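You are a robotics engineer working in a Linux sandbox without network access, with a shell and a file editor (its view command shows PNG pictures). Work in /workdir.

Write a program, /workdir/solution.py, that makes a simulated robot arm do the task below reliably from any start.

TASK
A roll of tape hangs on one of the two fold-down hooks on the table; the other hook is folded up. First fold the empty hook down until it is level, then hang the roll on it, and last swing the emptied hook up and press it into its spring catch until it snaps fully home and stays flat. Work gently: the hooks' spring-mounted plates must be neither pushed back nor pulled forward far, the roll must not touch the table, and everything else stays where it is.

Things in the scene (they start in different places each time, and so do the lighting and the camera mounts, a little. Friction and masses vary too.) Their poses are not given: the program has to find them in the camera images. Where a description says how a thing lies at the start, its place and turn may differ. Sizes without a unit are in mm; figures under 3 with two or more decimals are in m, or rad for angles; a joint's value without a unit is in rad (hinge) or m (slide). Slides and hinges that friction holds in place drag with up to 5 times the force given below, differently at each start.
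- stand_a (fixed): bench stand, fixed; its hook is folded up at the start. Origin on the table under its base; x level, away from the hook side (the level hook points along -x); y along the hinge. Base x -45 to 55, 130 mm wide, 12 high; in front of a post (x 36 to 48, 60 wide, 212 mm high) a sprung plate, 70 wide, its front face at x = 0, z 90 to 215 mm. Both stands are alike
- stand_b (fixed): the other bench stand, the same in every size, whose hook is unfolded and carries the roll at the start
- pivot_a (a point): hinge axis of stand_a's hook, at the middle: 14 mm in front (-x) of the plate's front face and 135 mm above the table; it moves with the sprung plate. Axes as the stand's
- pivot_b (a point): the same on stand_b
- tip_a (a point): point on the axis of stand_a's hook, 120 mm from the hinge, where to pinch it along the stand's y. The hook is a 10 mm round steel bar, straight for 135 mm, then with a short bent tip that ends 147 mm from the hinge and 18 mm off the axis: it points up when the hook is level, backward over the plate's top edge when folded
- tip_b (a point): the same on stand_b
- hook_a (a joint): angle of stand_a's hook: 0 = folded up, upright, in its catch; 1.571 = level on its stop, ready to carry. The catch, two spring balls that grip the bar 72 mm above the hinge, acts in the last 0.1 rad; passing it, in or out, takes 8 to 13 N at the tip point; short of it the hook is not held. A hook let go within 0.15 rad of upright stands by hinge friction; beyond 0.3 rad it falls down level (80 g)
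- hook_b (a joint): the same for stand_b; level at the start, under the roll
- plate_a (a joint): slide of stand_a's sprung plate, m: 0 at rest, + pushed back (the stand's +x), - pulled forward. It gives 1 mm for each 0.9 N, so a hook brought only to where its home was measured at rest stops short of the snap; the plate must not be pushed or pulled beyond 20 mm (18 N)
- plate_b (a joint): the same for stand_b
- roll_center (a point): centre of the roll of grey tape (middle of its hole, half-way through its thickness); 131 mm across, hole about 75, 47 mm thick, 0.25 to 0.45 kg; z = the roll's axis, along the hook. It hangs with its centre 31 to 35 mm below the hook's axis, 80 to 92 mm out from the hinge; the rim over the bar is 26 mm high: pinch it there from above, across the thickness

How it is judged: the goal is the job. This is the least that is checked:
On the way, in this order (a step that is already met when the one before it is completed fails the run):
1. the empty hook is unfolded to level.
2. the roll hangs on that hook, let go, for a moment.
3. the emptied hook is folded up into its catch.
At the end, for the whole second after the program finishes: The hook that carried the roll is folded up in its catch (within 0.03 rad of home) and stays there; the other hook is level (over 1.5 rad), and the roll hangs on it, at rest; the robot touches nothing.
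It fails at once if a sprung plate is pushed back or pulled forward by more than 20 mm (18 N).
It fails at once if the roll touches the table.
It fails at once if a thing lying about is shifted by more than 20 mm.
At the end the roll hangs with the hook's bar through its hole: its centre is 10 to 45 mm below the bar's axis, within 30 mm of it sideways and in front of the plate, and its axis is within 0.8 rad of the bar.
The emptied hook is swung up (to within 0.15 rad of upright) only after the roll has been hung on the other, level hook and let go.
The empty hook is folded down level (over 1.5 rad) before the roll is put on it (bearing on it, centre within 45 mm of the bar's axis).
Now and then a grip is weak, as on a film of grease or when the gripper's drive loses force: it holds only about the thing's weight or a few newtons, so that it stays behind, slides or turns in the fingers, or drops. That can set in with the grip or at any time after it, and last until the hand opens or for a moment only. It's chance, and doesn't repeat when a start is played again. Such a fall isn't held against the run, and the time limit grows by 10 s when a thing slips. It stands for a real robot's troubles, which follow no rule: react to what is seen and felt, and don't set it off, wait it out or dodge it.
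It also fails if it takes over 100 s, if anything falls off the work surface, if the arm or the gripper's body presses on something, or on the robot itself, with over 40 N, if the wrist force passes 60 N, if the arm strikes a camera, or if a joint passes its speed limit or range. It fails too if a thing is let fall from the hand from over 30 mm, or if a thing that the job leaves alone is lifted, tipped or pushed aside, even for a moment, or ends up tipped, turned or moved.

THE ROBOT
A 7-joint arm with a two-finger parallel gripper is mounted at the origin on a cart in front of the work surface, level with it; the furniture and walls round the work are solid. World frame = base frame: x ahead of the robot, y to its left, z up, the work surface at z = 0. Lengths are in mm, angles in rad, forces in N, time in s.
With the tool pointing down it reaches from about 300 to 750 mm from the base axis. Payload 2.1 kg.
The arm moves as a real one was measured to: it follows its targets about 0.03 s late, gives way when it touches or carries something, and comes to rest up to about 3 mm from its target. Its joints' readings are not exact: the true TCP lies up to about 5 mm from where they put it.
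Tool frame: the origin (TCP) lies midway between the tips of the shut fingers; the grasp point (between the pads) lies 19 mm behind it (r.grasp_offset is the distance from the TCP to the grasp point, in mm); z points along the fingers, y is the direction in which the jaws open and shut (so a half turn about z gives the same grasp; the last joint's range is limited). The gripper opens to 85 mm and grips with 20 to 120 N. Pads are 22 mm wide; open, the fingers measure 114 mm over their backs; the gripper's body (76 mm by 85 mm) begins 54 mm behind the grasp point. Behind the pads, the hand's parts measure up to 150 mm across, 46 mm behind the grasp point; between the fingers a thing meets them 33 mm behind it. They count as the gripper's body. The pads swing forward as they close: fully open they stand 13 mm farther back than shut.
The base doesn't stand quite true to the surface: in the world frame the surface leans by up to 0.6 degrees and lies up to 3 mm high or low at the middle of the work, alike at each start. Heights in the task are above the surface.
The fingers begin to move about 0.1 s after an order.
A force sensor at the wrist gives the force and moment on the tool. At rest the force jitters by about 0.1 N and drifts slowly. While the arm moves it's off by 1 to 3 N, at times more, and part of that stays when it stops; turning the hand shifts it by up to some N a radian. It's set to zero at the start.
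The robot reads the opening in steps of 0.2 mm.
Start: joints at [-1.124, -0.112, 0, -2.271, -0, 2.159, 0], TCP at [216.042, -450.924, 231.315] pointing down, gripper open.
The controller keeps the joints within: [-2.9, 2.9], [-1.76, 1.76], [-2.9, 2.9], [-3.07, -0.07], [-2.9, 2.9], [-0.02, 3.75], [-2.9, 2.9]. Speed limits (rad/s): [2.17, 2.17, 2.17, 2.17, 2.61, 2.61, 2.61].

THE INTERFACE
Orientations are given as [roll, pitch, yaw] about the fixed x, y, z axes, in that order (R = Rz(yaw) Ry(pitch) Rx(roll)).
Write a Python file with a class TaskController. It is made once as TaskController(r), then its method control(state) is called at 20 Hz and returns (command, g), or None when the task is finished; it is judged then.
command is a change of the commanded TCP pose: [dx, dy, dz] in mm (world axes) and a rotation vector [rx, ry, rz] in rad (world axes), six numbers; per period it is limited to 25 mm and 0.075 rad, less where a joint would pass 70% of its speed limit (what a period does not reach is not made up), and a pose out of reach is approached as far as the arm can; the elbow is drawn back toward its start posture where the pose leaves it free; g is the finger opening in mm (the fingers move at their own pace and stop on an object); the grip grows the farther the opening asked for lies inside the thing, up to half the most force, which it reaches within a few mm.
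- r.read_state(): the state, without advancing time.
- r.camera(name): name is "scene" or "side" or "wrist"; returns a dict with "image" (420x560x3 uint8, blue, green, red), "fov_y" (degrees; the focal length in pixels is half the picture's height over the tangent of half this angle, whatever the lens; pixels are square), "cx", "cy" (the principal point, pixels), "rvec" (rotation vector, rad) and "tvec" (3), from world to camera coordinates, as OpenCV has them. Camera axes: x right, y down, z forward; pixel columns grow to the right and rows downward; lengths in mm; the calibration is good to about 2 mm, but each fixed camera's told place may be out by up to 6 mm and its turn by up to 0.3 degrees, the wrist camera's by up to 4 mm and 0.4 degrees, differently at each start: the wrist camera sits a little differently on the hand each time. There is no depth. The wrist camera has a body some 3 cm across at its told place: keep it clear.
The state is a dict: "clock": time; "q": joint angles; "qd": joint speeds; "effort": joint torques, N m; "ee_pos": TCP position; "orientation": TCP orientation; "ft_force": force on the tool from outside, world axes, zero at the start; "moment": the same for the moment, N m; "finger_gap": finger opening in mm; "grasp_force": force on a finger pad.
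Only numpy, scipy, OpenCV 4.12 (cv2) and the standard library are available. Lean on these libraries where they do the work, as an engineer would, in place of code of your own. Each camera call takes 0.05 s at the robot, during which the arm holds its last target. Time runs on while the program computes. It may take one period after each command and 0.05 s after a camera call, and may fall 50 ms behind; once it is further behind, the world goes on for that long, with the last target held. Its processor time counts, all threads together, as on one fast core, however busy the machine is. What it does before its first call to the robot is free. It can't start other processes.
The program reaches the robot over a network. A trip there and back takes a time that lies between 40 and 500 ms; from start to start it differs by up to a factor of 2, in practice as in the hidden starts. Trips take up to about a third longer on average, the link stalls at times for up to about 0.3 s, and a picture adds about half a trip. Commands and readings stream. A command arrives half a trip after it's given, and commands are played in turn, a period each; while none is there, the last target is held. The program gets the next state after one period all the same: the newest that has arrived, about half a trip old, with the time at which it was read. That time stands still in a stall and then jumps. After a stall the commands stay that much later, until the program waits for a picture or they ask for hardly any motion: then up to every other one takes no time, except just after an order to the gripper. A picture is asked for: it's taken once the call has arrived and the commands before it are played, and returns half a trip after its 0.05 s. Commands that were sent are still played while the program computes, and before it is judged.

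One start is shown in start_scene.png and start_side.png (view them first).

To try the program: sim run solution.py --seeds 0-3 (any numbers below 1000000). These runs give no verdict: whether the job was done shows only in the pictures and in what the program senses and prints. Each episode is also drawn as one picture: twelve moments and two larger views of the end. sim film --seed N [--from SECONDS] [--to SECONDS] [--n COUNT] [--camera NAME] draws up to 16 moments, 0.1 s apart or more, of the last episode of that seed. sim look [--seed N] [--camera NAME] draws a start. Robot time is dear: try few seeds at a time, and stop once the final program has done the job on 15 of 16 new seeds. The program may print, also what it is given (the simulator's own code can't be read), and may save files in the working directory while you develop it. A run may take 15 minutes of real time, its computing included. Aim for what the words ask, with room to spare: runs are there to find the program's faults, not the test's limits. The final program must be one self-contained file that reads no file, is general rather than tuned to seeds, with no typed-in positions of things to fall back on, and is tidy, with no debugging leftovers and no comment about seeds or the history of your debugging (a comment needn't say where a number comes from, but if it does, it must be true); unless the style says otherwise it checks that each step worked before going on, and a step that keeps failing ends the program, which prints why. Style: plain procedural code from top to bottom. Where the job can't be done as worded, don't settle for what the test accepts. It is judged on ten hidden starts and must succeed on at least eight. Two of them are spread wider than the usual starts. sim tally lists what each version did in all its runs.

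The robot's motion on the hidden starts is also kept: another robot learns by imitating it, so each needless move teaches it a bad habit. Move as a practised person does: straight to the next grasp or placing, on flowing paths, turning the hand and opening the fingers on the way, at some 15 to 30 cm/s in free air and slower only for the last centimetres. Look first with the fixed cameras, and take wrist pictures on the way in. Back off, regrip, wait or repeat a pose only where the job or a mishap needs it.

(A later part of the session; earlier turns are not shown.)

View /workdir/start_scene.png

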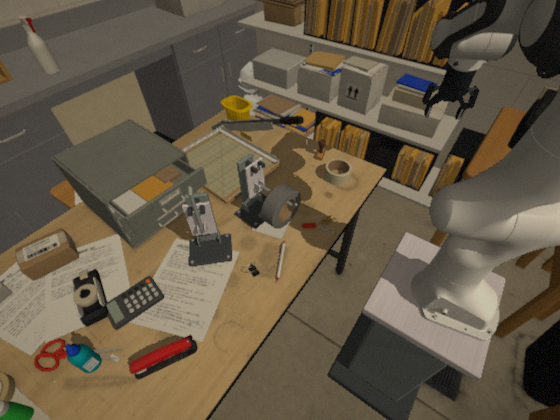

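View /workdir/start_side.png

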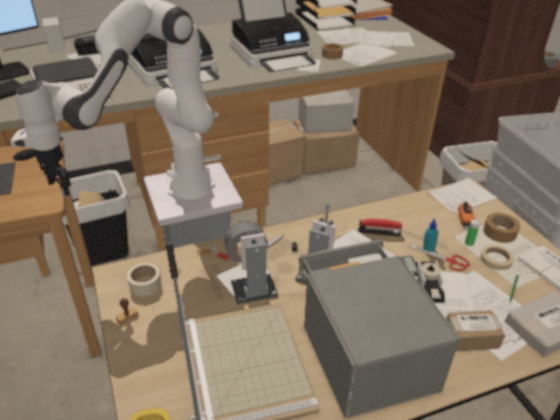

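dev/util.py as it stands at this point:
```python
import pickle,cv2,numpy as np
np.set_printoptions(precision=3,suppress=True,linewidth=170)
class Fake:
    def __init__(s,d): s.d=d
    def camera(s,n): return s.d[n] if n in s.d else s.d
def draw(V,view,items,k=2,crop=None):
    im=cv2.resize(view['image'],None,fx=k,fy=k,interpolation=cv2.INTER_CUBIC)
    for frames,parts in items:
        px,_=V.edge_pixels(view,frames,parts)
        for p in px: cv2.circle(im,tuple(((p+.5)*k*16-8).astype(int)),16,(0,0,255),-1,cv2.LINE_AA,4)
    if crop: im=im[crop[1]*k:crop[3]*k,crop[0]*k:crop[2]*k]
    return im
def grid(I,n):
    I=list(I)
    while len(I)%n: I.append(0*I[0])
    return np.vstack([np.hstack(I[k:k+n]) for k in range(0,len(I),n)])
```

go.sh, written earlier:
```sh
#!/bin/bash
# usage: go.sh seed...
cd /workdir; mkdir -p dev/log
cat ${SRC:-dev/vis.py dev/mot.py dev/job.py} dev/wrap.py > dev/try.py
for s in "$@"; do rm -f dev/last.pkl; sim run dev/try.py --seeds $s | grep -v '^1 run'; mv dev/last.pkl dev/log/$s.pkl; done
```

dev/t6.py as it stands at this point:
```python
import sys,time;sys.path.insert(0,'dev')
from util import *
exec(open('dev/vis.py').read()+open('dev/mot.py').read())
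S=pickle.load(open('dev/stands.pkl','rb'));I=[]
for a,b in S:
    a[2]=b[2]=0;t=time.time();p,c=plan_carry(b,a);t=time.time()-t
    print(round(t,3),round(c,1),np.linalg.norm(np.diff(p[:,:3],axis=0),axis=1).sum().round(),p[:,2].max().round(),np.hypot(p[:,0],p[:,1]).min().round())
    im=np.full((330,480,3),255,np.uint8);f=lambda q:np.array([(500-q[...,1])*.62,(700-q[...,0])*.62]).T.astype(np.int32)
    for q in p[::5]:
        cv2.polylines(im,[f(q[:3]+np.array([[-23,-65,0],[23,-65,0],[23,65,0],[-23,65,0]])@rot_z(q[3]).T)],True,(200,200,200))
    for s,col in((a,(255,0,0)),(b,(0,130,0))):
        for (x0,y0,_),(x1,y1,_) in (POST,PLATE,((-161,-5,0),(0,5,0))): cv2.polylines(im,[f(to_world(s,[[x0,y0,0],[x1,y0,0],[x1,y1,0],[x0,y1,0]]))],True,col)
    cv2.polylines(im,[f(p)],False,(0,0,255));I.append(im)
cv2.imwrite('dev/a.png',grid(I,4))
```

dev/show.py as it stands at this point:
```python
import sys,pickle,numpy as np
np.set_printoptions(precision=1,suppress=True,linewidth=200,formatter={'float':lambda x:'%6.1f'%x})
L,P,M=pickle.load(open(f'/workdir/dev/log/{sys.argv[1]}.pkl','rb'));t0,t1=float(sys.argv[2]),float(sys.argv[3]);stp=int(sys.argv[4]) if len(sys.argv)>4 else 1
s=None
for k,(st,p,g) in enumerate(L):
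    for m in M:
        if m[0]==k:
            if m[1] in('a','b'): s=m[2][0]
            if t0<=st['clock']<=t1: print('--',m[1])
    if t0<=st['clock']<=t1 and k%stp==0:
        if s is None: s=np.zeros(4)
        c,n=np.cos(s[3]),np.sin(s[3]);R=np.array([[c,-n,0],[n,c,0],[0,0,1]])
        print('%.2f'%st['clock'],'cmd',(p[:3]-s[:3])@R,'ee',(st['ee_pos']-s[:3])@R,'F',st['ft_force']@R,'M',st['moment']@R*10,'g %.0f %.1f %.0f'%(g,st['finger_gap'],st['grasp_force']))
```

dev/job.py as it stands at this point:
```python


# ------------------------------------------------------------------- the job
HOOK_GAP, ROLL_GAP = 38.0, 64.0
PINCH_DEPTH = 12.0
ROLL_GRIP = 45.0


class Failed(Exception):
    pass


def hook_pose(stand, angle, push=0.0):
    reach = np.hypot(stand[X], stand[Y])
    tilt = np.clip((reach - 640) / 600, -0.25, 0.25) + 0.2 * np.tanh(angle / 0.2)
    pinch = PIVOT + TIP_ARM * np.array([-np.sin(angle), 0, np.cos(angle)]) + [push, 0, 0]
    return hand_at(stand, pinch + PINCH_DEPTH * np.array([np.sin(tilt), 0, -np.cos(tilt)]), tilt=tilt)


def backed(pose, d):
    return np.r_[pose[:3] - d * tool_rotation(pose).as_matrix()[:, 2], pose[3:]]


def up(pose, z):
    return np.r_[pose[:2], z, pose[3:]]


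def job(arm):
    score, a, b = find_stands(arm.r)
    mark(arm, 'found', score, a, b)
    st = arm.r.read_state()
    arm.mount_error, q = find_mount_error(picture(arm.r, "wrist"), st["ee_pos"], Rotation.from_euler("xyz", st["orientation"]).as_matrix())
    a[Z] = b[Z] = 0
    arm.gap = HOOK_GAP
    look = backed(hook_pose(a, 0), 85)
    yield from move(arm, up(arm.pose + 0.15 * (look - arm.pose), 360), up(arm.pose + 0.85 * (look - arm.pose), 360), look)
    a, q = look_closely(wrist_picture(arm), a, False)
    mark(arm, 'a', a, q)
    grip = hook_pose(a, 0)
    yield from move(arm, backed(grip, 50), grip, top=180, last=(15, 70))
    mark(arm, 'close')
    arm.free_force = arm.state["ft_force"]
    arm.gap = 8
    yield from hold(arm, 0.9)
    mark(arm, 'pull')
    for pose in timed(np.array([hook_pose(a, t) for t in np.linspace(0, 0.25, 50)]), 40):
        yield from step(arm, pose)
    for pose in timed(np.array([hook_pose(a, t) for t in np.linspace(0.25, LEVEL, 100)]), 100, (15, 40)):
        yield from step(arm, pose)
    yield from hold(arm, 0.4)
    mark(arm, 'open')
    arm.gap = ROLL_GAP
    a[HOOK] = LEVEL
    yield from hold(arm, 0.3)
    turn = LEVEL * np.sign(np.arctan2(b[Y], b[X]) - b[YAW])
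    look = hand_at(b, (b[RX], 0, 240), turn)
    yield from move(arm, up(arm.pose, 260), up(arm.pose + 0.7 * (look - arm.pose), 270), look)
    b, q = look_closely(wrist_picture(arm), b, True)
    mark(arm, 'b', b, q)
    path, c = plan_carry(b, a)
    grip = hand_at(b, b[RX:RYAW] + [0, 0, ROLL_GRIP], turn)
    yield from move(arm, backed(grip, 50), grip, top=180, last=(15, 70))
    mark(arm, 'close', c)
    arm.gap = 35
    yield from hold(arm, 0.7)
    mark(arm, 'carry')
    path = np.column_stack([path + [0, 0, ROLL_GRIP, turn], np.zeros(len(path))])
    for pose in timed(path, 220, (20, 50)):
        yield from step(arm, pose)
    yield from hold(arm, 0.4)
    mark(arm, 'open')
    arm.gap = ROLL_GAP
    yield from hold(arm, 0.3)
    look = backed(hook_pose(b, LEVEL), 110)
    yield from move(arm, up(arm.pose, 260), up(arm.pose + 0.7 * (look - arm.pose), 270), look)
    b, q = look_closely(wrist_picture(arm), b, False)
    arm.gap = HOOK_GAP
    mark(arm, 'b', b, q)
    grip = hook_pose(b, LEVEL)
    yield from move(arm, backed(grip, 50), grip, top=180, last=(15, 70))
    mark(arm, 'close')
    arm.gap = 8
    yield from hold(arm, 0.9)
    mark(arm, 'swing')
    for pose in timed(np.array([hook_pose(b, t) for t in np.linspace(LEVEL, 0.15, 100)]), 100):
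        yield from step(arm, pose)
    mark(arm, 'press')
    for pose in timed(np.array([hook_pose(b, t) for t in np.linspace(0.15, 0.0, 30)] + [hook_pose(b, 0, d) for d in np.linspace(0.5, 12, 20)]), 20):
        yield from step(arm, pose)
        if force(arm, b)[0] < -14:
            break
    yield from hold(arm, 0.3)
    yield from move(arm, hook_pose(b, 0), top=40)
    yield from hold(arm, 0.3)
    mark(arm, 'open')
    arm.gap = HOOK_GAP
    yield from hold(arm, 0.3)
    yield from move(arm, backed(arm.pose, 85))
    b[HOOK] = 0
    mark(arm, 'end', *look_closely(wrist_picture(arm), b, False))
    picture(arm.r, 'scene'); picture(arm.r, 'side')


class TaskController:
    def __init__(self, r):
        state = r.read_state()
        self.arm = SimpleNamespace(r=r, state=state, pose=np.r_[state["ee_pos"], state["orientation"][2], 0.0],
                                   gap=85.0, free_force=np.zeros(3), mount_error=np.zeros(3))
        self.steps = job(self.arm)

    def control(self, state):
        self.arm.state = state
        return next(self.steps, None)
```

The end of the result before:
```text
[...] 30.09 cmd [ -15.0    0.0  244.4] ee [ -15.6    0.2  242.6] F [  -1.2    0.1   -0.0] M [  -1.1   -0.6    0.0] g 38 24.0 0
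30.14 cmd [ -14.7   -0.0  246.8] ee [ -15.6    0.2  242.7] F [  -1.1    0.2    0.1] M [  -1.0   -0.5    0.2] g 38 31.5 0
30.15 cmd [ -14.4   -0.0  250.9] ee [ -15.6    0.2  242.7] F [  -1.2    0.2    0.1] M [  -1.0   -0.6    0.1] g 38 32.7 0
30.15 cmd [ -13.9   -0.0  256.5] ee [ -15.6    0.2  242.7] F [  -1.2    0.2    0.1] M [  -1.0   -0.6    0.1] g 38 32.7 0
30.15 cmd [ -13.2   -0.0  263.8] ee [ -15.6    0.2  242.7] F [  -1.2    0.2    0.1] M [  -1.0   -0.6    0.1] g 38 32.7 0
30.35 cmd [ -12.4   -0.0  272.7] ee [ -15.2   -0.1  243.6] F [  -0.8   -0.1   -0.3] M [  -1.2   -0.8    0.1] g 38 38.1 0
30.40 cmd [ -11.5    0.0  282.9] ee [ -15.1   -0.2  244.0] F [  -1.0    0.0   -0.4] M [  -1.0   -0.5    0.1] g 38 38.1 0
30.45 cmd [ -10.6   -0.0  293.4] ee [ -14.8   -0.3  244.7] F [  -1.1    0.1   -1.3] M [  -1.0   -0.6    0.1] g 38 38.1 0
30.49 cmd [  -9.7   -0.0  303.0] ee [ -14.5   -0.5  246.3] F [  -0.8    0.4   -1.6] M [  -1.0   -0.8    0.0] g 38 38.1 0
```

```bash
cd /workdir; cat > dev/ov.py <<'E'
import sys,time;sys.path.insert(0,'dev')
from util import *
import types
V=types.ModuleType('V');exec(open('dev/vis.py').read()+open('dev/mot.py').read(),V.__dict__)
from scipy.spatial.transform import Rotation as Ro
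L,P,M=pickle.load(open(f'dev/log/{sys.argv[1]}.pkl','rb'))
W=[p for p in P if p['name']=='wrist'];st=W[0]['state']
e,q=V.find_mount_error(V.picture(Fake(W[0]),'wrist'),st['ee_pos'],Ro.from_euler('xyz',st['orientation']).as_matrix());print(e,q)
I=[]
for w in W[1:]:
    m=[m for m in M if m[0]>=w['k'] and m[1] in('a','b','end')][0];s=m[2][0];v=V.picture(Fake(w),'wrist',e)
    I.append(draw(V,v,[(V.stand_frames(s),V.stand_edges(s,v,len(m[2][1])>2))],crop=(60,0,560,380)))
cv2.imwrite('dev/a.png',grid(I,2))
E
python3 dev/ov.py 0
```

View /workdir/dev/a.png

```text
[-2.629 -4.643  2.984] 0.78842777
```

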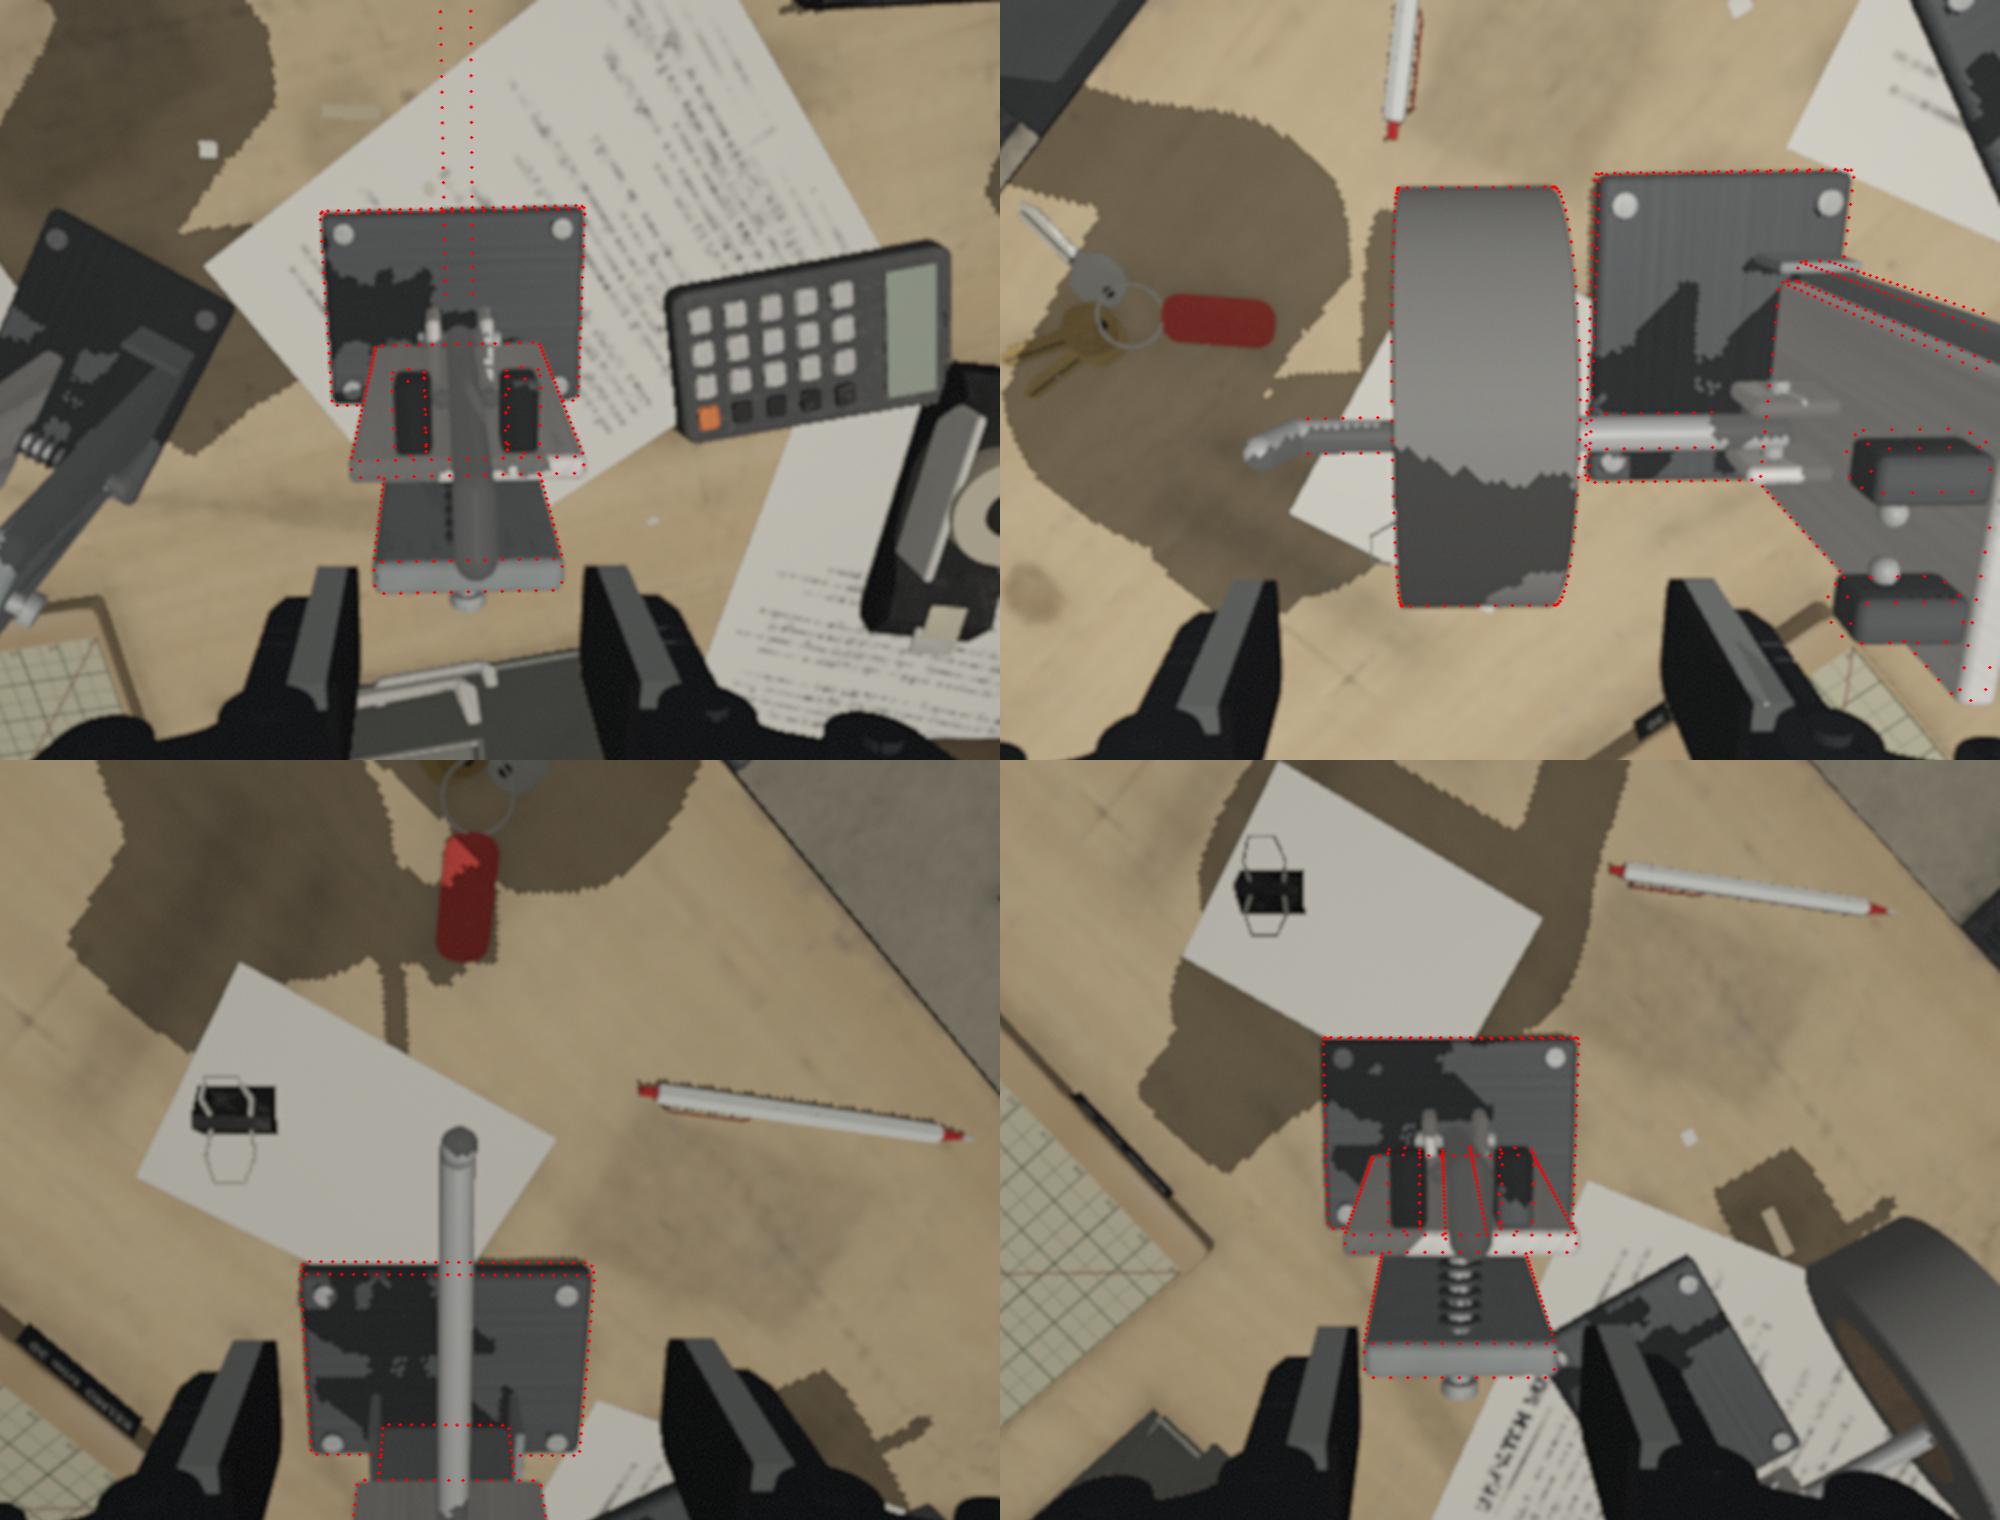

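```bash
cd /workdir; python3 - <<'E'
s=open('dev/job.py').read()
s=s.replace("PINCH_DEPTH = 12.0","PINCH_DEPTH = 15.0\nPINCH = np.array([15.5, 0, 145.3])")
s=s.replace("pinch = PIVOT + TIP_ARM * np.array([-np.sin(angle), 0, np.cos(angle)]) + [push, 0, 0]","pinch = PIVOT + rot_y(-angle) @ PINCH + [push, 0, 0]")
s=s.replace("backed(hook_pose(a, 0), 85)","backed(hook_pose(a, 0), 60)").replace("backed(arm.pose, 85)","backed(arm.pose, 60)").replace("backed(grip, 50)","backed(grip, 35)")
s=s.replace("np.linspace(0.5, 12, 20)]), 20)","np.linspace(0.5, 17, 20)]), 20)").replace("< -14","< -11")
s=s.replace("backed(hook_pose(b, LEVEL), 110)","backed(hook_pose(b, LEVEL), 90)")
open('dev/job.py','w').write(s)
s=open('dev/wrap.py').read()
s=s.replace("name,a));","name,[np.array(x) if i==0 else x for i,x in enumerate(a)]));")
open('dev/wrap.py','w').write(s)
E
dev/go.sh 1; cat > dev/seg.sh <<'E'
#!/bin/bash
# seg.sh seed mark index dt0 dt1 step
python3 - "$@" <<'F'
import sys,pickle,subprocess
s,n,i,a,b,st=sys.argv[1:]
L,P,M=pickle.load(open(f'/workdir/dev/log/{s}.pkl','rb'))
k=[m[0] for m in M if m[1]==n][int(i)];t=L[min(k,len(L)-1)][0]['clock']
subprocess.run(['python3','/workdir/dev/show.py',s,str(t+float(a)),str(t+float(b)),st])
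F
E
chmod +x dev/seg.sh; dev/seg.sh 1 pull 0 -0.3 4.5 2; dev/seg.sh 1 open 1 -1.2 0.2 2;  dev/seg.sh 1 swing 0 -0.3 7 2; python3 dev/ov.py 1
```

View /workdir/dev/a.png

```text
seed 1: ran (32.77 s, 0.73 s of it while the program computed)
  peaks (forces smoothed over 0.04 s; joint_speed as a share of its limit): {'wrist_N': 17.45, 'joint_speed': 0.68}
  printed:
    0.00 found 3.1816404 [ 529.56  -61.54   -3.17    0.67    0.   -100.      0.    102.      0.  ] [ 523.17  287.37   -4.56    0.1     1.57 -105.01    0.    102.      0.  ]
    3.78 a [ 526.85  -61.12   -6.22    0.7     0.   -100.      0.    102.      0.  ] [0.57 0.45]
    4.87 close
    5.77 pull
    9.82 open
    12.42 b [ 519.61  290.85   -1.16    0.13    1.57 -105.58    1.23  100.96   -0.  ] [0.6  0.6  0.57]
    13.71 close 21.42057599611551
    14.41 carry
    18.75 open
    21.50 b [ 520.85  291.71   -2.14    0.13    1.57 -105.58    1.23  100.96   -0.  ] [0.57 0.7 ]
    22.77 close
    23.68 swing
    26.02 press
    29.62 open
    30.68 end [ 518.13  289.38   -4.49    0.13    0.   -105.58    1.23  100.96   -0.  ] [0.57 0.34]
seed 1 drawn, picture: /workdir/pics/film_24_1.png
5.53 cmd [  -1.2    0.0  265.5] ee [  -2.0   -0.2  265.2] F [   0.8    1.4    1.1] M [   1.0   -2.4   -0.3] g 8 8.5 23
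5.60 cmd [  -1.2    0.0  265.5] ee [  -2.0   -0.2  265.2] F [   0.8    1.7    1.0] M [   1.3   -2.5   -0.4] g 8 8.5 23
5.70 cmd [  -1.2    0.0  265.5] ee [  -2.0   -0.2  265.2] F [   0.8    1.7    0.9] M [   1.7   -2.4   -0.4] g 8 8.5 23
-- pull
5.82 cmd [  -1.9   -0.0  265.6] ee [  -2.0   -0.3  265.2] F [   0.7    1.9    0.9] M [   2.1   -2.5   -0.5] g 8 8.5 23
5.92 cmd [  -3.9   -0.0  265.8] ee [  -2.0   -0.3  265.2] F [   0.7    2.0    0.7] M [   2.4   -2.8   -0.6] g 8 8.5 23
6.01 cmd [  -6.3   -0.0  265.9] ee [  -2.1   -0.3  265.3] F [   1.1    2.2   -0.2] M [   2.1   -3.6   -0.6] g 8 8.5 23
6.12 cmd [  -8.7   -0.0  266.1] ee [  -2.8   -0.3  265.3] F [   2.7    2.7   -1.4] M [   3.5   -6.8   -0.8] g 8 8.5 23
6.22 cmd [ -11.3    0.0  266.1] ee [  -5.0   -0.3  265.4] F [   4.1    2.6   -2.1] M [   2.6  -11.0   -0.5] g 8 8.5 23
6.32 cmd [ -14.1    0.0  266.2] ee [  -6.4   -0.3  265.5] F [   5.1    2.2   -2.5] M [   2.0  -13.6   -0.2] g 8 8.5 23
6.42 cmd [ -17.2   -0.0  266.2] ee [  -7.7   -0.3  265.5] F [   6.8    2.0   -2.1] M [   1.9  -16.6   -0.2] g 8 8.5 23
6.52 cmd [ -20.8   -0.0  266.0] ee [  -9.3   -0.2  265.7] F [   8.2    1.3   -2.4] M [   1.7  -20.2   -0.2] g 8 8.5 23
6.62 cmd [ -24.8   -0.0  265.8] ee [ -11.3   -0.2  265.7] F [   9.6    1.6   -2.1] M [   1.0  -22.1   -0.1] g 8 8.5 23
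6.72 cmd [ -28.7    0.0  265.4] ee [ -16.4   -0.2  266.0] F [   2.0    1.5   -1.0] M [   1.5   -4.8   -0.0] g 8 8.5 23
6.79 cmd [ -32.6   -0.0  265.0] ee [ -24.4   -0.2  265.3] F [   0.5    2.9   -2.3] M [   4.5   -2.1   -0.2] g 8 8.5 24
6.92 cmd [ -34.9    0.0  264.7] ee [ -28.9   -0.0  264.9] F [   1.7    2.2   -2.0] M [   1.7   -3.9    0.2] g 8 8.5 24
7.01 cmd [ -35.5    0.0  264.6] ee [ -31.5   -0.0  264.5] F [   2.0    1.6   -1.4] M [   1.3   -4.5    0.2] g 8 8.5 24
7.11 cmd [ -39.0    0.0  264.0] ee [ -34.7   -0.0  264.0] F [   1.6    2.3   -1.6] M [   1.7   -4.3    0.1] g 8 8.5 24
7.22 cmd [ -47.2   -0.0  262.3] ee [ -35.5    0.0  263.9] F [   2.2    1.9   -1.3] M [   1.7   -4.9    0.1] g 8 8.5 25
7.32 cmd [ -56.8   -0.0  259.7] ee [ -36.7   -0.1  263.6] F [   2.9    2.3   -0.1] M [   3.0   -5.8    0.0] g 8 8.5 25
7.39 cmd [ -66.3   -0.0  256.4] ee [ -41.8   -0.0  262.7] F [   2.9    2.1   -1.1] M [   3.1   -6.5   -0.0] g 8 8.5 25
7.52 cmd [ -75.5    0.0  252.5] ee [ -56.0    0.1  259.0] F [   2.4    2.2   -2.6] M [   2.3   -7.3    0.2] g 8 8.5 26
7.62 cmd [ -84.4   -0.0  247.9] ee [ -65.4    0.2  255.4] F [   2.9    2.0   -2.7] M [   2.0   -8.0    0.2] g 8 8.5 27
7.72 cmd [ -93.0   -0.0  242.8] ee [ -73.4    0.3  251.7] F [   4.0    1.5   -2.1] M [   1.2   -8.9    0.1] g 8 8.5 28
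7.82 cmd [-101.2   -0.0  237.1] ee [ -82.1    0.3  247.0] F [   3.7    2.4   -1.8] M [   1.5   -9.9    0.3] g 8 8.5 28
7.91 cmd [-109.0   -0.0  230.8] ee [ -89.9    0.4  242.2] F [   4.4    1.5   -2.8] M [   0.6  -12.1    0.1] g 8 8.5 28
8.02 cmd [-116.3   -0.0  224.0] ee [ -98.2    0.5  236.2] F [   5.2    1.7   -2.6] M [  -0.3  -12.3   -0.1] g 8 8.5 29
8.10 cmd [-123.2   -0.0  216.8] ee [-104.3    0.5  231.2] F [   4.7    1.6   -2.2] M [  -0.2  -11.9   -0.1] g 8 8.5 30
8.22 cmd [-129.6   -0.0  209.1] ee [-112.6    0.6  223.6] F [   6.1    1.6   -2.7] M [   0.0  -14.7    0.2] g 8 8.5 31
8.32 cmd [-135.4   -0.0  200.9] ee [-119.2    0.6  216.6] F [   5.2    1.0   -1.4] M [  -0.4  -14.4   -0.1] g 8 8.5 32
8.41 cmd [-140.6    0.0  192.4] ee [-125.0    0.6  210.0] F [   6.6    0.6   -1.1] M [  -0.9  -15.7   -0.1] g 8 8.5 33
8.51 cmd [-145.3   -0.0  183.6] ee [-130.8    0.7  202.8] F [   6.1    0.2   -1.1] M [  -2.2  -15.1   -0.1] g 8 8.5 33
8.62 cmd [-149.3   -0.0  174.4] ee [-136.4    0.7  194.1] F [   6.7    0.7   -1.4] M [  -2.3  -16.4    0.0] g 8 8.5 32
8.71 cmd [-152.7   -0.0  165.0] ee [-140.7    0.7  185.9] F [   6.2    0.4   -0.7] M [  -1.9  -16.5   -0.2] g 8 8.5 32
8.81 cmd [-155.4    0.0  155.7] ee [-144.8    0.7  176.8] F [   6.0    0.4   -0.2] M [  -1.3  -15.2   -0.4] g 8 8.5 32
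8.92 cmd [-157.0   -0.0  149.0] ee [-148.6    0.7  167.0] F [   5.7    1.4    0.2] M [  -1.0  -16.1   -0.1] g 8 8.5 32
9.02 cmd [-157.7   -0.0  144.8] ee [-151.4    0.6  157.8] F [   5.8    0.6   -0.2] M [  -0.4  -16.4   -0.4] g 8 8.5 32
9.12 cmd [-158.4    0.0  140.9] ee [-153.2    0.5  149.9] F [   6.0    1.4    0.7] M [   0.8  -17.6   -0.2] g 8 8.5 32
9.22 cmd [-158.8   -0.0  137.4] ee [-153.9    0.5  145.9] F [   6.8    1.7    1.4] M [   1.9  -17.7   -0.2] g 8 8.5 32
9.32 cmd [-159.0   -0.0  135.7] ee [-154.5    0.5  143.4] F [   6.8    2.1    1.3] M [   1.8  -17.3    0.0] g 8 8.5 32
9.43 cmd [-159.0   -0.0  135.5] ee [-155.1    0.4  139.6] F [   5.8    3.8    7.7] M [   6.6  -16.2    0.5] g 8 8.5 33
9.52 cmd [-159.0   -0.0  135.5] ee [-154.3    0.3  139.7] F [   6.1    4.5    7.7] M [   9.6  -15.6    0.2] g 8 8.5 32
9.60 cmd [-159.0   -0.0  135.5] ee [-154.4    0.3  139.7] F [   6.3    4.6    8.1] M [   9.7  -16.1    0.6] g 8 8.5 32
9.72 cmd [-159.0   -0.0  135.5] ee [-154.5    0.3  139.7] F [   6.2    4.5    8.5] M [   9.9  -16.0    0.4] g 8 8.5 32
-- open
9.82 cmd [-159.0   -0.0  135.5] ee [-154.5    0.3  139.7] F [   6.1    4.8    8.5] M [  10.2  -16.1    0.5] g 64 8.5 32
9.90 cmd [-159.0   -0.0  135.5] ee [-154.5    0.3  139.7] F [   6.1    4.7    8.4] M [  10.1  -16.1    0.5] g 64 8.5 32
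10.02 cmd [-159.0   -0.0  135.5] ee [-154.5    0.3  139.7] F [   6.1    4.8    8.2] M [  10.1  -16.1    0.6] g 64 8.5 32
10.12 cmd [-159.0    0.0  136.0] ee [-156.9    0.8  138.0] F [   1.1    0.8    0.7] M [  -0.6    0.6    0.1] g 64 18.0 0
10.22 cmd [-159.0    0.1  139.6] ee [-160.8    0.0  135.2] F [   0.2   -0.2   -0.5] M [  -1.8    1.8    0.1] g 64 34.4 0
17.61 cmd [-133.1 -409.8  169.7] ee [-170.8 -432.7  182.7] F [  -1.2    0.4   -2.7] M [  -2.1   -2.0    0.1] g 35 45.7 64
17.72 cmd [-128.2 -406.3  160.0] ee [-149.7 -419.7  179.9] F [   1.2    2.2   -2.2] M [  -0.3   -2.3    0.0] g 35 45.7 64
17.81 cmd [-126.6 -405.2  153.7] ee [-136.4 -410.6  173.2] F [   0.8    1.7   -2.0] M [   0.5   -3.4    0.1] g 35 45.7 64
17.91 cmd [-125.9 -404.7  149.3] ee [-129.2 -405.7  161.1] F [   0.4    2.2   -4.0] M [   0.7   -2.4    0.1] g 35 45.7 64
18.00 cmd [-125.8 -404.6  146.5] ee [-127.4 -405.5  152.5] F [  -0.2    1.2   -4.2] M [  -0.6   -1.9    0.1] g 35 45.7 64
18.12 cmd [-125.7 -404.5  144.0] ee [-127.2 -406.1  148.9] F [  -0.2    0.4   -2.9] M [  -1.3   -1.4   -0.0] g 35 45.7 64
18.20 cmd [-125.6 -404.4  141.7] ee [-127.2 -405.6  147.5] F [  -0.2    0.7   -2.4] M [  -0.9   -1.3    0.0] g 35 45.7 64
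18.31 cmd [-125.5 -404.4  140.9] ee [-127.0 -405.1  144.4] F [  -0.3    0.9   -3.1] M [  -0.7   -1.3   -0.0] g 35 45.7 64
18.41 cmd [-125.5 -404.4  140.9] ee [-126.1 -404.6  143.9] F [  -1.5    1.5    2.8] M [   0.5    1.4   -0.3] g 35 45.7 64
18.51 cmd [-125.5 -404.4  140.9] ee [-126.2 -404.8  143.8] F [  -2.7    2.4    4.7] M [   3.3    4.1   -0.2] g 35 45.7 65
18.61 cmd [-125.5 -404.4  140.9] ee [-126.2 -404.7  143.8] F [  -2.4    2.3    4.6] M [   2.8    3.6   -0.3] g 35 45.7 65
18.71 cmd [-125.5 -404.4  140.9] ee [-126.2 -404.8  143.8] F [  -2.4    2.1    4.6] M [   2.7    3.4   -0.2] g 35 45.7 65
-- open
18.81 cmd [-125.5 -404.4  140.9] ee [-126.2 -404.8  143.8] F [  -2.3    2.2    4.5] M [   2.8    3.5   -0.3] g 64 45.7 65
18.91 cmd [-125.5 -404.4  140.9] ee [-126.2 -404.7  143.8] F [  -2.3    2.1    4.5] M [   2.8    3.4   -0.3] g 64 45.7 65
23.38 cmd [-157.4   -0.0  135.6] ee [-157.6   -0.1  136.4] F [   0.6    1.9   -0.4] M [   2.1    2.3    0.4] g 8 8.7 28
23.48 cmd [-157.4   -0.0  135.6] ee [-157.6   -0.2  136.4] F [   0.8    2.2   -0.5] M [   2.7    2.1    0.4] g 8 8.7 28
23.57 cmd [-157.4   -0.0  135.6] ee [-157.6   -0.2  136.4] F [   0.9    2.2   -0.3] M [   2.8    2.1    0.5] g 8 8.7 28
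-- swing
23.68 cmd [-157.3    0.0  136.1] ee [-157.6   -0.2  136.4] F [   0.7    2.2   -0.3] M [   2.6    2.0    0.5] g 8 8.7 28
23.77 cmd [-156.9   -0.0  139.6] ee [-157.6   -0.2  136.4] F [   0.8    2.2   -0.3] M [   2.6    2.1    0.5] g 8 8.7 28
23.88 cmd [-155.6    0.0  147.8] ee [-157.5   -0.2  136.5] F [   0.6    2.1   -0.6] M [   2.0    2.6    0.4] g 8 8.7 28
23.97 cmd [-153.3   -0.0  157.5] ee [-157.2   -0.1  137.3] F [   0.5    2.3   -1.7] M [   2.0    4.0    0.7] g 8 8.7 28
24.07 cmd [-150.5   -0.0  167.1] ee [-156.0   -0.2  143.6] F [  -0.7    2.5   -3.5] M [   4.4    8.3    0.8] g 8 8.7 28
24.18 cmd [-146.9    0.0  176.4] ee [-154.1   -0.3  155.0] F [  -0.9    2.5   -1.0] M [   3.5    8.5    1.0] g 8 8.7 28
24.27 cmd [-142.8    0.0  185.5] ee [-151.5   -0.4  166.2] F [  -0.6    2.1   -0.9] M [   3.8    8.8    1.1] g 8 8.7 28
24.38 cmd [-138.0   -0.0  194.3] ee [-148.3   -0.5  174.6] F [  -1.6    2.2   -1.8] M [   3.5   10.6    0.9] g 8 8.7 28
24.48 cmd [-132.6   -0.0  202.7] ee [-144.4   -0.5  183.0] F [  -1.9    1.9   -1.9] M [   2.9   12.0    0.8] g 8 8.7 28
24.57 cmd [-126.7    0.0  210.8] ee [-139.9   -0.6  192.1] F [  -2.5    1.4   -1.4] M [   1.6   12.3    0.7] g 8 8.7 28
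24.65 cmd [-120.2   -0.0  218.4] ee [-136.1   -0.7  198.9] F [  -2.5    1.9   -1.3] M [   0.8   12.3    0.5] g 8 8.5 28
24.77 cmd [-113.2   -0.0  225.6] ee [-129.9   -0.8  208.8] F [  -1.6    0.9   -1.4] M [   0.5   12.3    0.2] g 8 8.5 28
24.87 cmd [-105.8   -0.0  232.2] ee [-123.9   -0.9  217.1] F [  -2.5    0.9   -0.4] M [   0.2   11.8    0.2] g 8 8.5 27
24.98 cmd [ -97.9    0.0  238.4] ee [-116.6   -1.0  224.9] F [  -3.1    0.1   -0.3] M [  -0.3   14.0    0.3] g 8 8.5 27
25.08 cmd [ -89.6    0.0  244.0] ee [-108.7   -1.1  232.2] F [  -3.0    0.8    1.4] M [  -1.1   14.9    0.1] g 8 8.5 27
25.18 cmd [ -81.0   -0.0  249.0] ee [-101.6   -1.2  238.2] F [  -3.3    0.3    2.1] M [  -1.9   15.0   -0.1] g 8 8.5 27
25.27 cmd [ -72.0    0.0  253.4] ee [ -94.1   -1.3  243.8] F [  -3.8    0.1    2.4] M [  -2.0   15.6    0.0] g 8 8.5 28
25.36 cmd [ -62.7    0.0  257.2] ee [ -86.2   -1.4  248.8] F [  -4.2    0.2    2.7] M [  -2.8   16.0   -0.1] g 8 8.5 28
25.48 cmd [ -53.3   -0.0  260.3] ee [ -75.8   -1.6  254.6] F [  -4.3   -0.4    4.2] M [  -3.5   15.7   -0.1] g 8 8.5 28
25.57 cmd [ -43.6    0.0  262.8] ee [ -67.3   -1.7  258.6] F [  -4.3   -0.3    5.4] M [  -3.9   15.6   -0.3] g 8 8.5 28
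25.68 cmd [ -33.7   -0.0  264.6] ee [ -56.9   -1.8  262.7] F [  -3.9   -0.9    6.0] M [  -4.4   15.0   -0.3] g 8 8.5 29
25.75 cmd [ -24.8   -0.0  265.7] ee [ -49.6   -1.9  265.0] F [  -3.9   -0.7    6.4] M [  -4.4   14.1   -0.3] g 8 8.5 29
25.88 cmd [ -20.3   -0.0  266.0] ee [ -37.0   -2.2  268.1] F [  -3.3    0.5    8.3] M [  -1.5   13.2   -0.1] g 8 8.5 29
25.98 cmd [ -19.6   -0.0  266.0] ee [ -27.4   -2.3  269.5] F [  -2.2    0.1    8.3] M [  -2.6    9.7   -0.2] g 8 8.5 29
-- press
26.07 cmd [ -19.0    0.0  266.0] ee [ -20.0   -2.3  270.2] F [  -0.4   -0.5   10.5] M [  -3.1    8.2   -0.4] g 8 8.5 29
26.18 cmd [ -17.4   -0.0  266.1] ee [ -18.2   -2.2  270.3] F [  -1.8   -1.3    8.0] M [  -6.5    7.8   -0.5] g 8 8.5 29
26.27 cmd [ -15.7    0.0  266.1] ee [ -18.9   -2.3  270.3] F [  -1.4   -0.7    8.4] M [  -4.4    7.3   -0.4] g 8 8.5 29
26.38 cmd [ -14.1   -0.0  266.1] ee [ -18.9   -2.3  270.2] F [  -2.1   -0.4    7.5] M [  -3.6    8.0   -0.3] g 8 8.5 29
26.47 cmd [ -12.5   -0.0  266.1] ee [ -17.5   -2.3  270.3] F [  -2.1   -0.2    7.7] M [  -3.7    8.3   -0.2] g 8 8.5 29
26.57 cmd [ -11.1   -0.0  266.1] ee [ -15.2   -2.4  270.3] F [  -2.5   -0.6    8.6] M [  -3.8   10.1   -0.2] g 8 8.5 29
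26.68 cmd [  -9.7    0.0  266.1] ee [ -14.4   -2.3  270.3] F [  -3.3   -0.9    8.8] M [  -4.0   11.4   -0.3] g 8 8.5 29
26.77 cmd [  -8.4   -0.0  266.0] ee [ -13.5   -2.3  270.3] F [  -3.8   -0.9    9.1] M [  -4.1   12.6   -0.3] g 8 8.5 29
26.80 cmd [  -7.2   -0.0  266.0] ee [ -13.3   -2.4  270.3] F [  -4.1   -1.0    9.1] M [  -4.2   12.9   -0.3] g 8 8.5 29
26.97 cmd [  -5.9   -0.0  265.9] ee [ -11.5   -2.4  270.3] F [  -4.5   -0.9    8.7] M [  -4.6   15.0   -0.2] g 8 8.5 29
27.07 cmd [  -4.7   -0.0  265.8] ee [ -11.5   -2.4  270.3] F [  -4.9   -0.8    8.3] M [  -4.7   14.7   -0.2] g 8 8.5 29
27.18 cmd [  -3.5    0.0  265.7] ee [ -11.2   -2.4  270.3] F [  -5.4   -1.0    8.8] M [  -4.6   16.2   -0.2] g 8 8.5 29
27.27 cmd [  -2.4    0.0  265.6] ee [  -9.7   -2.4  270.2] F [  -5.6   -0.8    9.3] M [  -4.7   17.8   -0.2] g 8 8.5 29
27.37 cmd [  -1.2    0.0  265.5] ee [  -8.9   -2.4  270.2] F [  -6.3   -0.9    9.3] M [  -5.0   18.3   -0.1] g 8 8.5 29
27.48 cmd [  -0.1    0.0  265.4] ee [  -8.1   -2.4  270.2] F [  -6.9   -1.1    9.3] M [  -5.1   19.5   -0.1] g 8 8.5 29
27.57 cmd [   1.5   -0.0  265.3] ee [  -7.1   -2.4  270.2] F [  -6.7   -0.9    9.6] M [  -5.0   19.2    0.0] g 8 8.5 29
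27.68 cmd [   3.5   -0.0  265.3] ee [  -5.9   -2.4  270.2] F [  -6.5   -1.4   10.2] M [  -5.4   19.7    0.1] g 8 8.5 29
27.76 cmd [   5.5    0.0  265.3] ee [  -4.8   -2.4  270.2] F [  -6.6   -1.1    9.9] M [  -5.2   18.7    0.1] g 8 8.5 29
27.88 cmd [   7.5    0.0  265.3] ee [  -2.0   -2.4  270.1] F [  -5.0   -1.0    9.6] M [  -5.6   17.0    0.3] g 8 8.5 29
27.98 cmd [   9.5    0.0  265.3] ee [  -0.4   -2.5  270.0] F [  -6.2   -0.9    9.5] M [  -5.1   19.7    0.1] g 8 8.5 29
28.07 cmd [  11.5   -0.0  265.3] ee [   0.4   -2.5  270.1] F [  -6.9   -1.3    9.5] M [  -5.7   22.1    0.2] g 8 8.5 29
28.18 cmd [  13.5    0.0  265.3] ee [   1.7   -2.5  270.1] F [  -8.1   -1.3    9.6] M [  -5.7   25.1    0.1] g 8 8.5 29
28.27 cmd [  15.5   -0.0  265.3] ee [   2.9   -2.5  270.1] F [  -9.0   -1.6    9.8] M [  -5.9   27.7    0.0] g 8 8.5 29
28.35 cmd [  17.0   -0.0  265.3] ee [   4.0   -2.5  270.1] F [  -9.6   -1.8   10.0] M [  -6.2   30.0    0.2] g 8 8.5 29
28.48 cmd [  17.0   -0.0  265.3] ee [   5.5   -2.5  270.1] F [ -11.0   -2.0   10.5] M [  -6.5   33.4    0.1] g 8 8.5 29
28.57 cmd [  17.0   -0.0  265.3] ee [   6.6   -2.5  270.2] F [ -12.4   -2.0   10.2] M [  -6.7   35.9    0.1] g 8 8.5 29
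28.68 cmd [  17.0   -0.0  265.3] ee [   7.8   -2.5  270.2] F [ -12.9   -1.9   10.4] M [  -6.9   38.0    0.0] g 8 8.5 29
28.77 cmd [  15.8    0.0  265.3] ee [   7.9   -2.5  270.2] F [ -13.1   -2.0   10.0] M [  -7.3   38.3    0.2] g 8 8.5 29
28.87 cmd [  12.2   -0.0  265.3] ee [   7.9   -2.5  270.1] F [ -13.0   -2.0   10.4] M [  -7.3   38.2    0.2] g 8 8.5 29
28.98 cmd [   8.2    0.0  265.3] ee [   7.9   -2.5  270.2] F [ -13.0   -2.0   10.5] M [  -7.4   38.2    0.1] g 8 8.5 29
29.07 cmd [   4.2   -0.0  265.3] ee [   7.8   -2.5  270.2] F [ -12.5   -2.4   10.5] M [  -8.5   37.3    0.2] g 8 8.5 29
29.18 cmd [   1.1    0.0  265.3] ee [   5.8   -2.5  270.1] F [ -10.3   -1.7    9.5] M [  -7.0   30.9   -0.1] g 8 8.5 29
29.28 cmd [   0.4    0.0  265.3] ee [   2.5   -2.5  270.1] F [  -8.2   -1.6    8.6] M [  -7.1   24.1   -0.0] g 8 8.5 29
29.38 cmd [   0.4    0.0  265.3] ee [   0.2   -2.4  270.1] F [  -6.1   -1.0    8.7] M [  -6.4   19.0   -0.2] g 8 8.5 29
29.47 cmd [   0.4    0.0  265.3] ee [  -1.8   -2.4  270.1] F [  -4.7   -1.2    8.2] M [  -6.2   15.4   -0.1] g 8 8.5 29
29.57 cmd [   0.4    0.0  265.3] ee [  -2.5   -2.4  270.0] F [  -4.2   -1.1    8.8] M [  -5.6   14.6   -0.1] g 8 8.5 29
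-- open
29.68 cmd [   0.4    0.0  265.3] ee [  -2.5   -2.4  270.0] F [  -4.0   -0.9    8.6] M [  -4.9   14.4   -0.1] g 38 8.5 29
29.77 cmd [   0.4    0.0  265.3] ee [  -2.5   -2.4  270.0] F [  -4.2   -0.8    8.7] M [  -5.0   14.4   -0.1] g 38 8.5 29
29.85 cmd [   0.4    0.0  265.3] ee [  -2.5   -2.4  270.0] F [  -4.0   -0.9    8.8] M [  -4.9   14.4    0.0] g 38 8.5 29
29.97 cmd [   0.5    0.0  266.7] ee [  -2.5   -2.5  270.0] F [  -1.8   -0.3    1.5] M [  -3.8    4.2    0.3] g 38 9.9 0
30.07 cmd [   1.0    0.0  273.2] ee [   0.2   -1.5  266.1] F [   0.9    0.6    0.3] M [  -0.6   -1.7    0.1] g 38 25.7 0
30.18 cmd [   1.9    0.0  286.1] ee [   0.4   -1.5  263.9] F [   0.3    1.0   -0.6] M [  -0.8   -1.2    0.2] g 38 37.7 0
30.27 cmd [   3.1    0.0  303.1] ee [   0.9   -1.3  265.5] F [   0.4    0.9   -0.7] M [  -0.8   -1.0    0.2] g 38 38.1 0
30.38 cmd [   4.1    0.0  316.6] ee [   1.8   -1.1  270.4] F [   0.9    0.9   -1.1] M [  -0.7   -1.2    0.1] g 38 38.1 0
30.48 cmd [   4.6    0.0  323.5] ee [   2.8   -1.1  282.6] F [   1.1    0.6   -1.2] M [  -0.8   -1.1    0.2] g 38 38.1 0
30.57 cmd [   4.7    0.0  325.2] ee [   4.0   -1.2  301.6] F [   1.7    0.3   -0.1] M [  -0.7   -1.3    0.1] g 38 38.1 0
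-- end
30.68 cmd [   4.7    0.0  325.2] ee [   4.3   -1.5  318.5] F [   0.6    0.9    2.0] M [  -0.9   -1.0    0.2] g 38 38.1 0
[ 1.472 -3.881  2.844] 0.76306736
```

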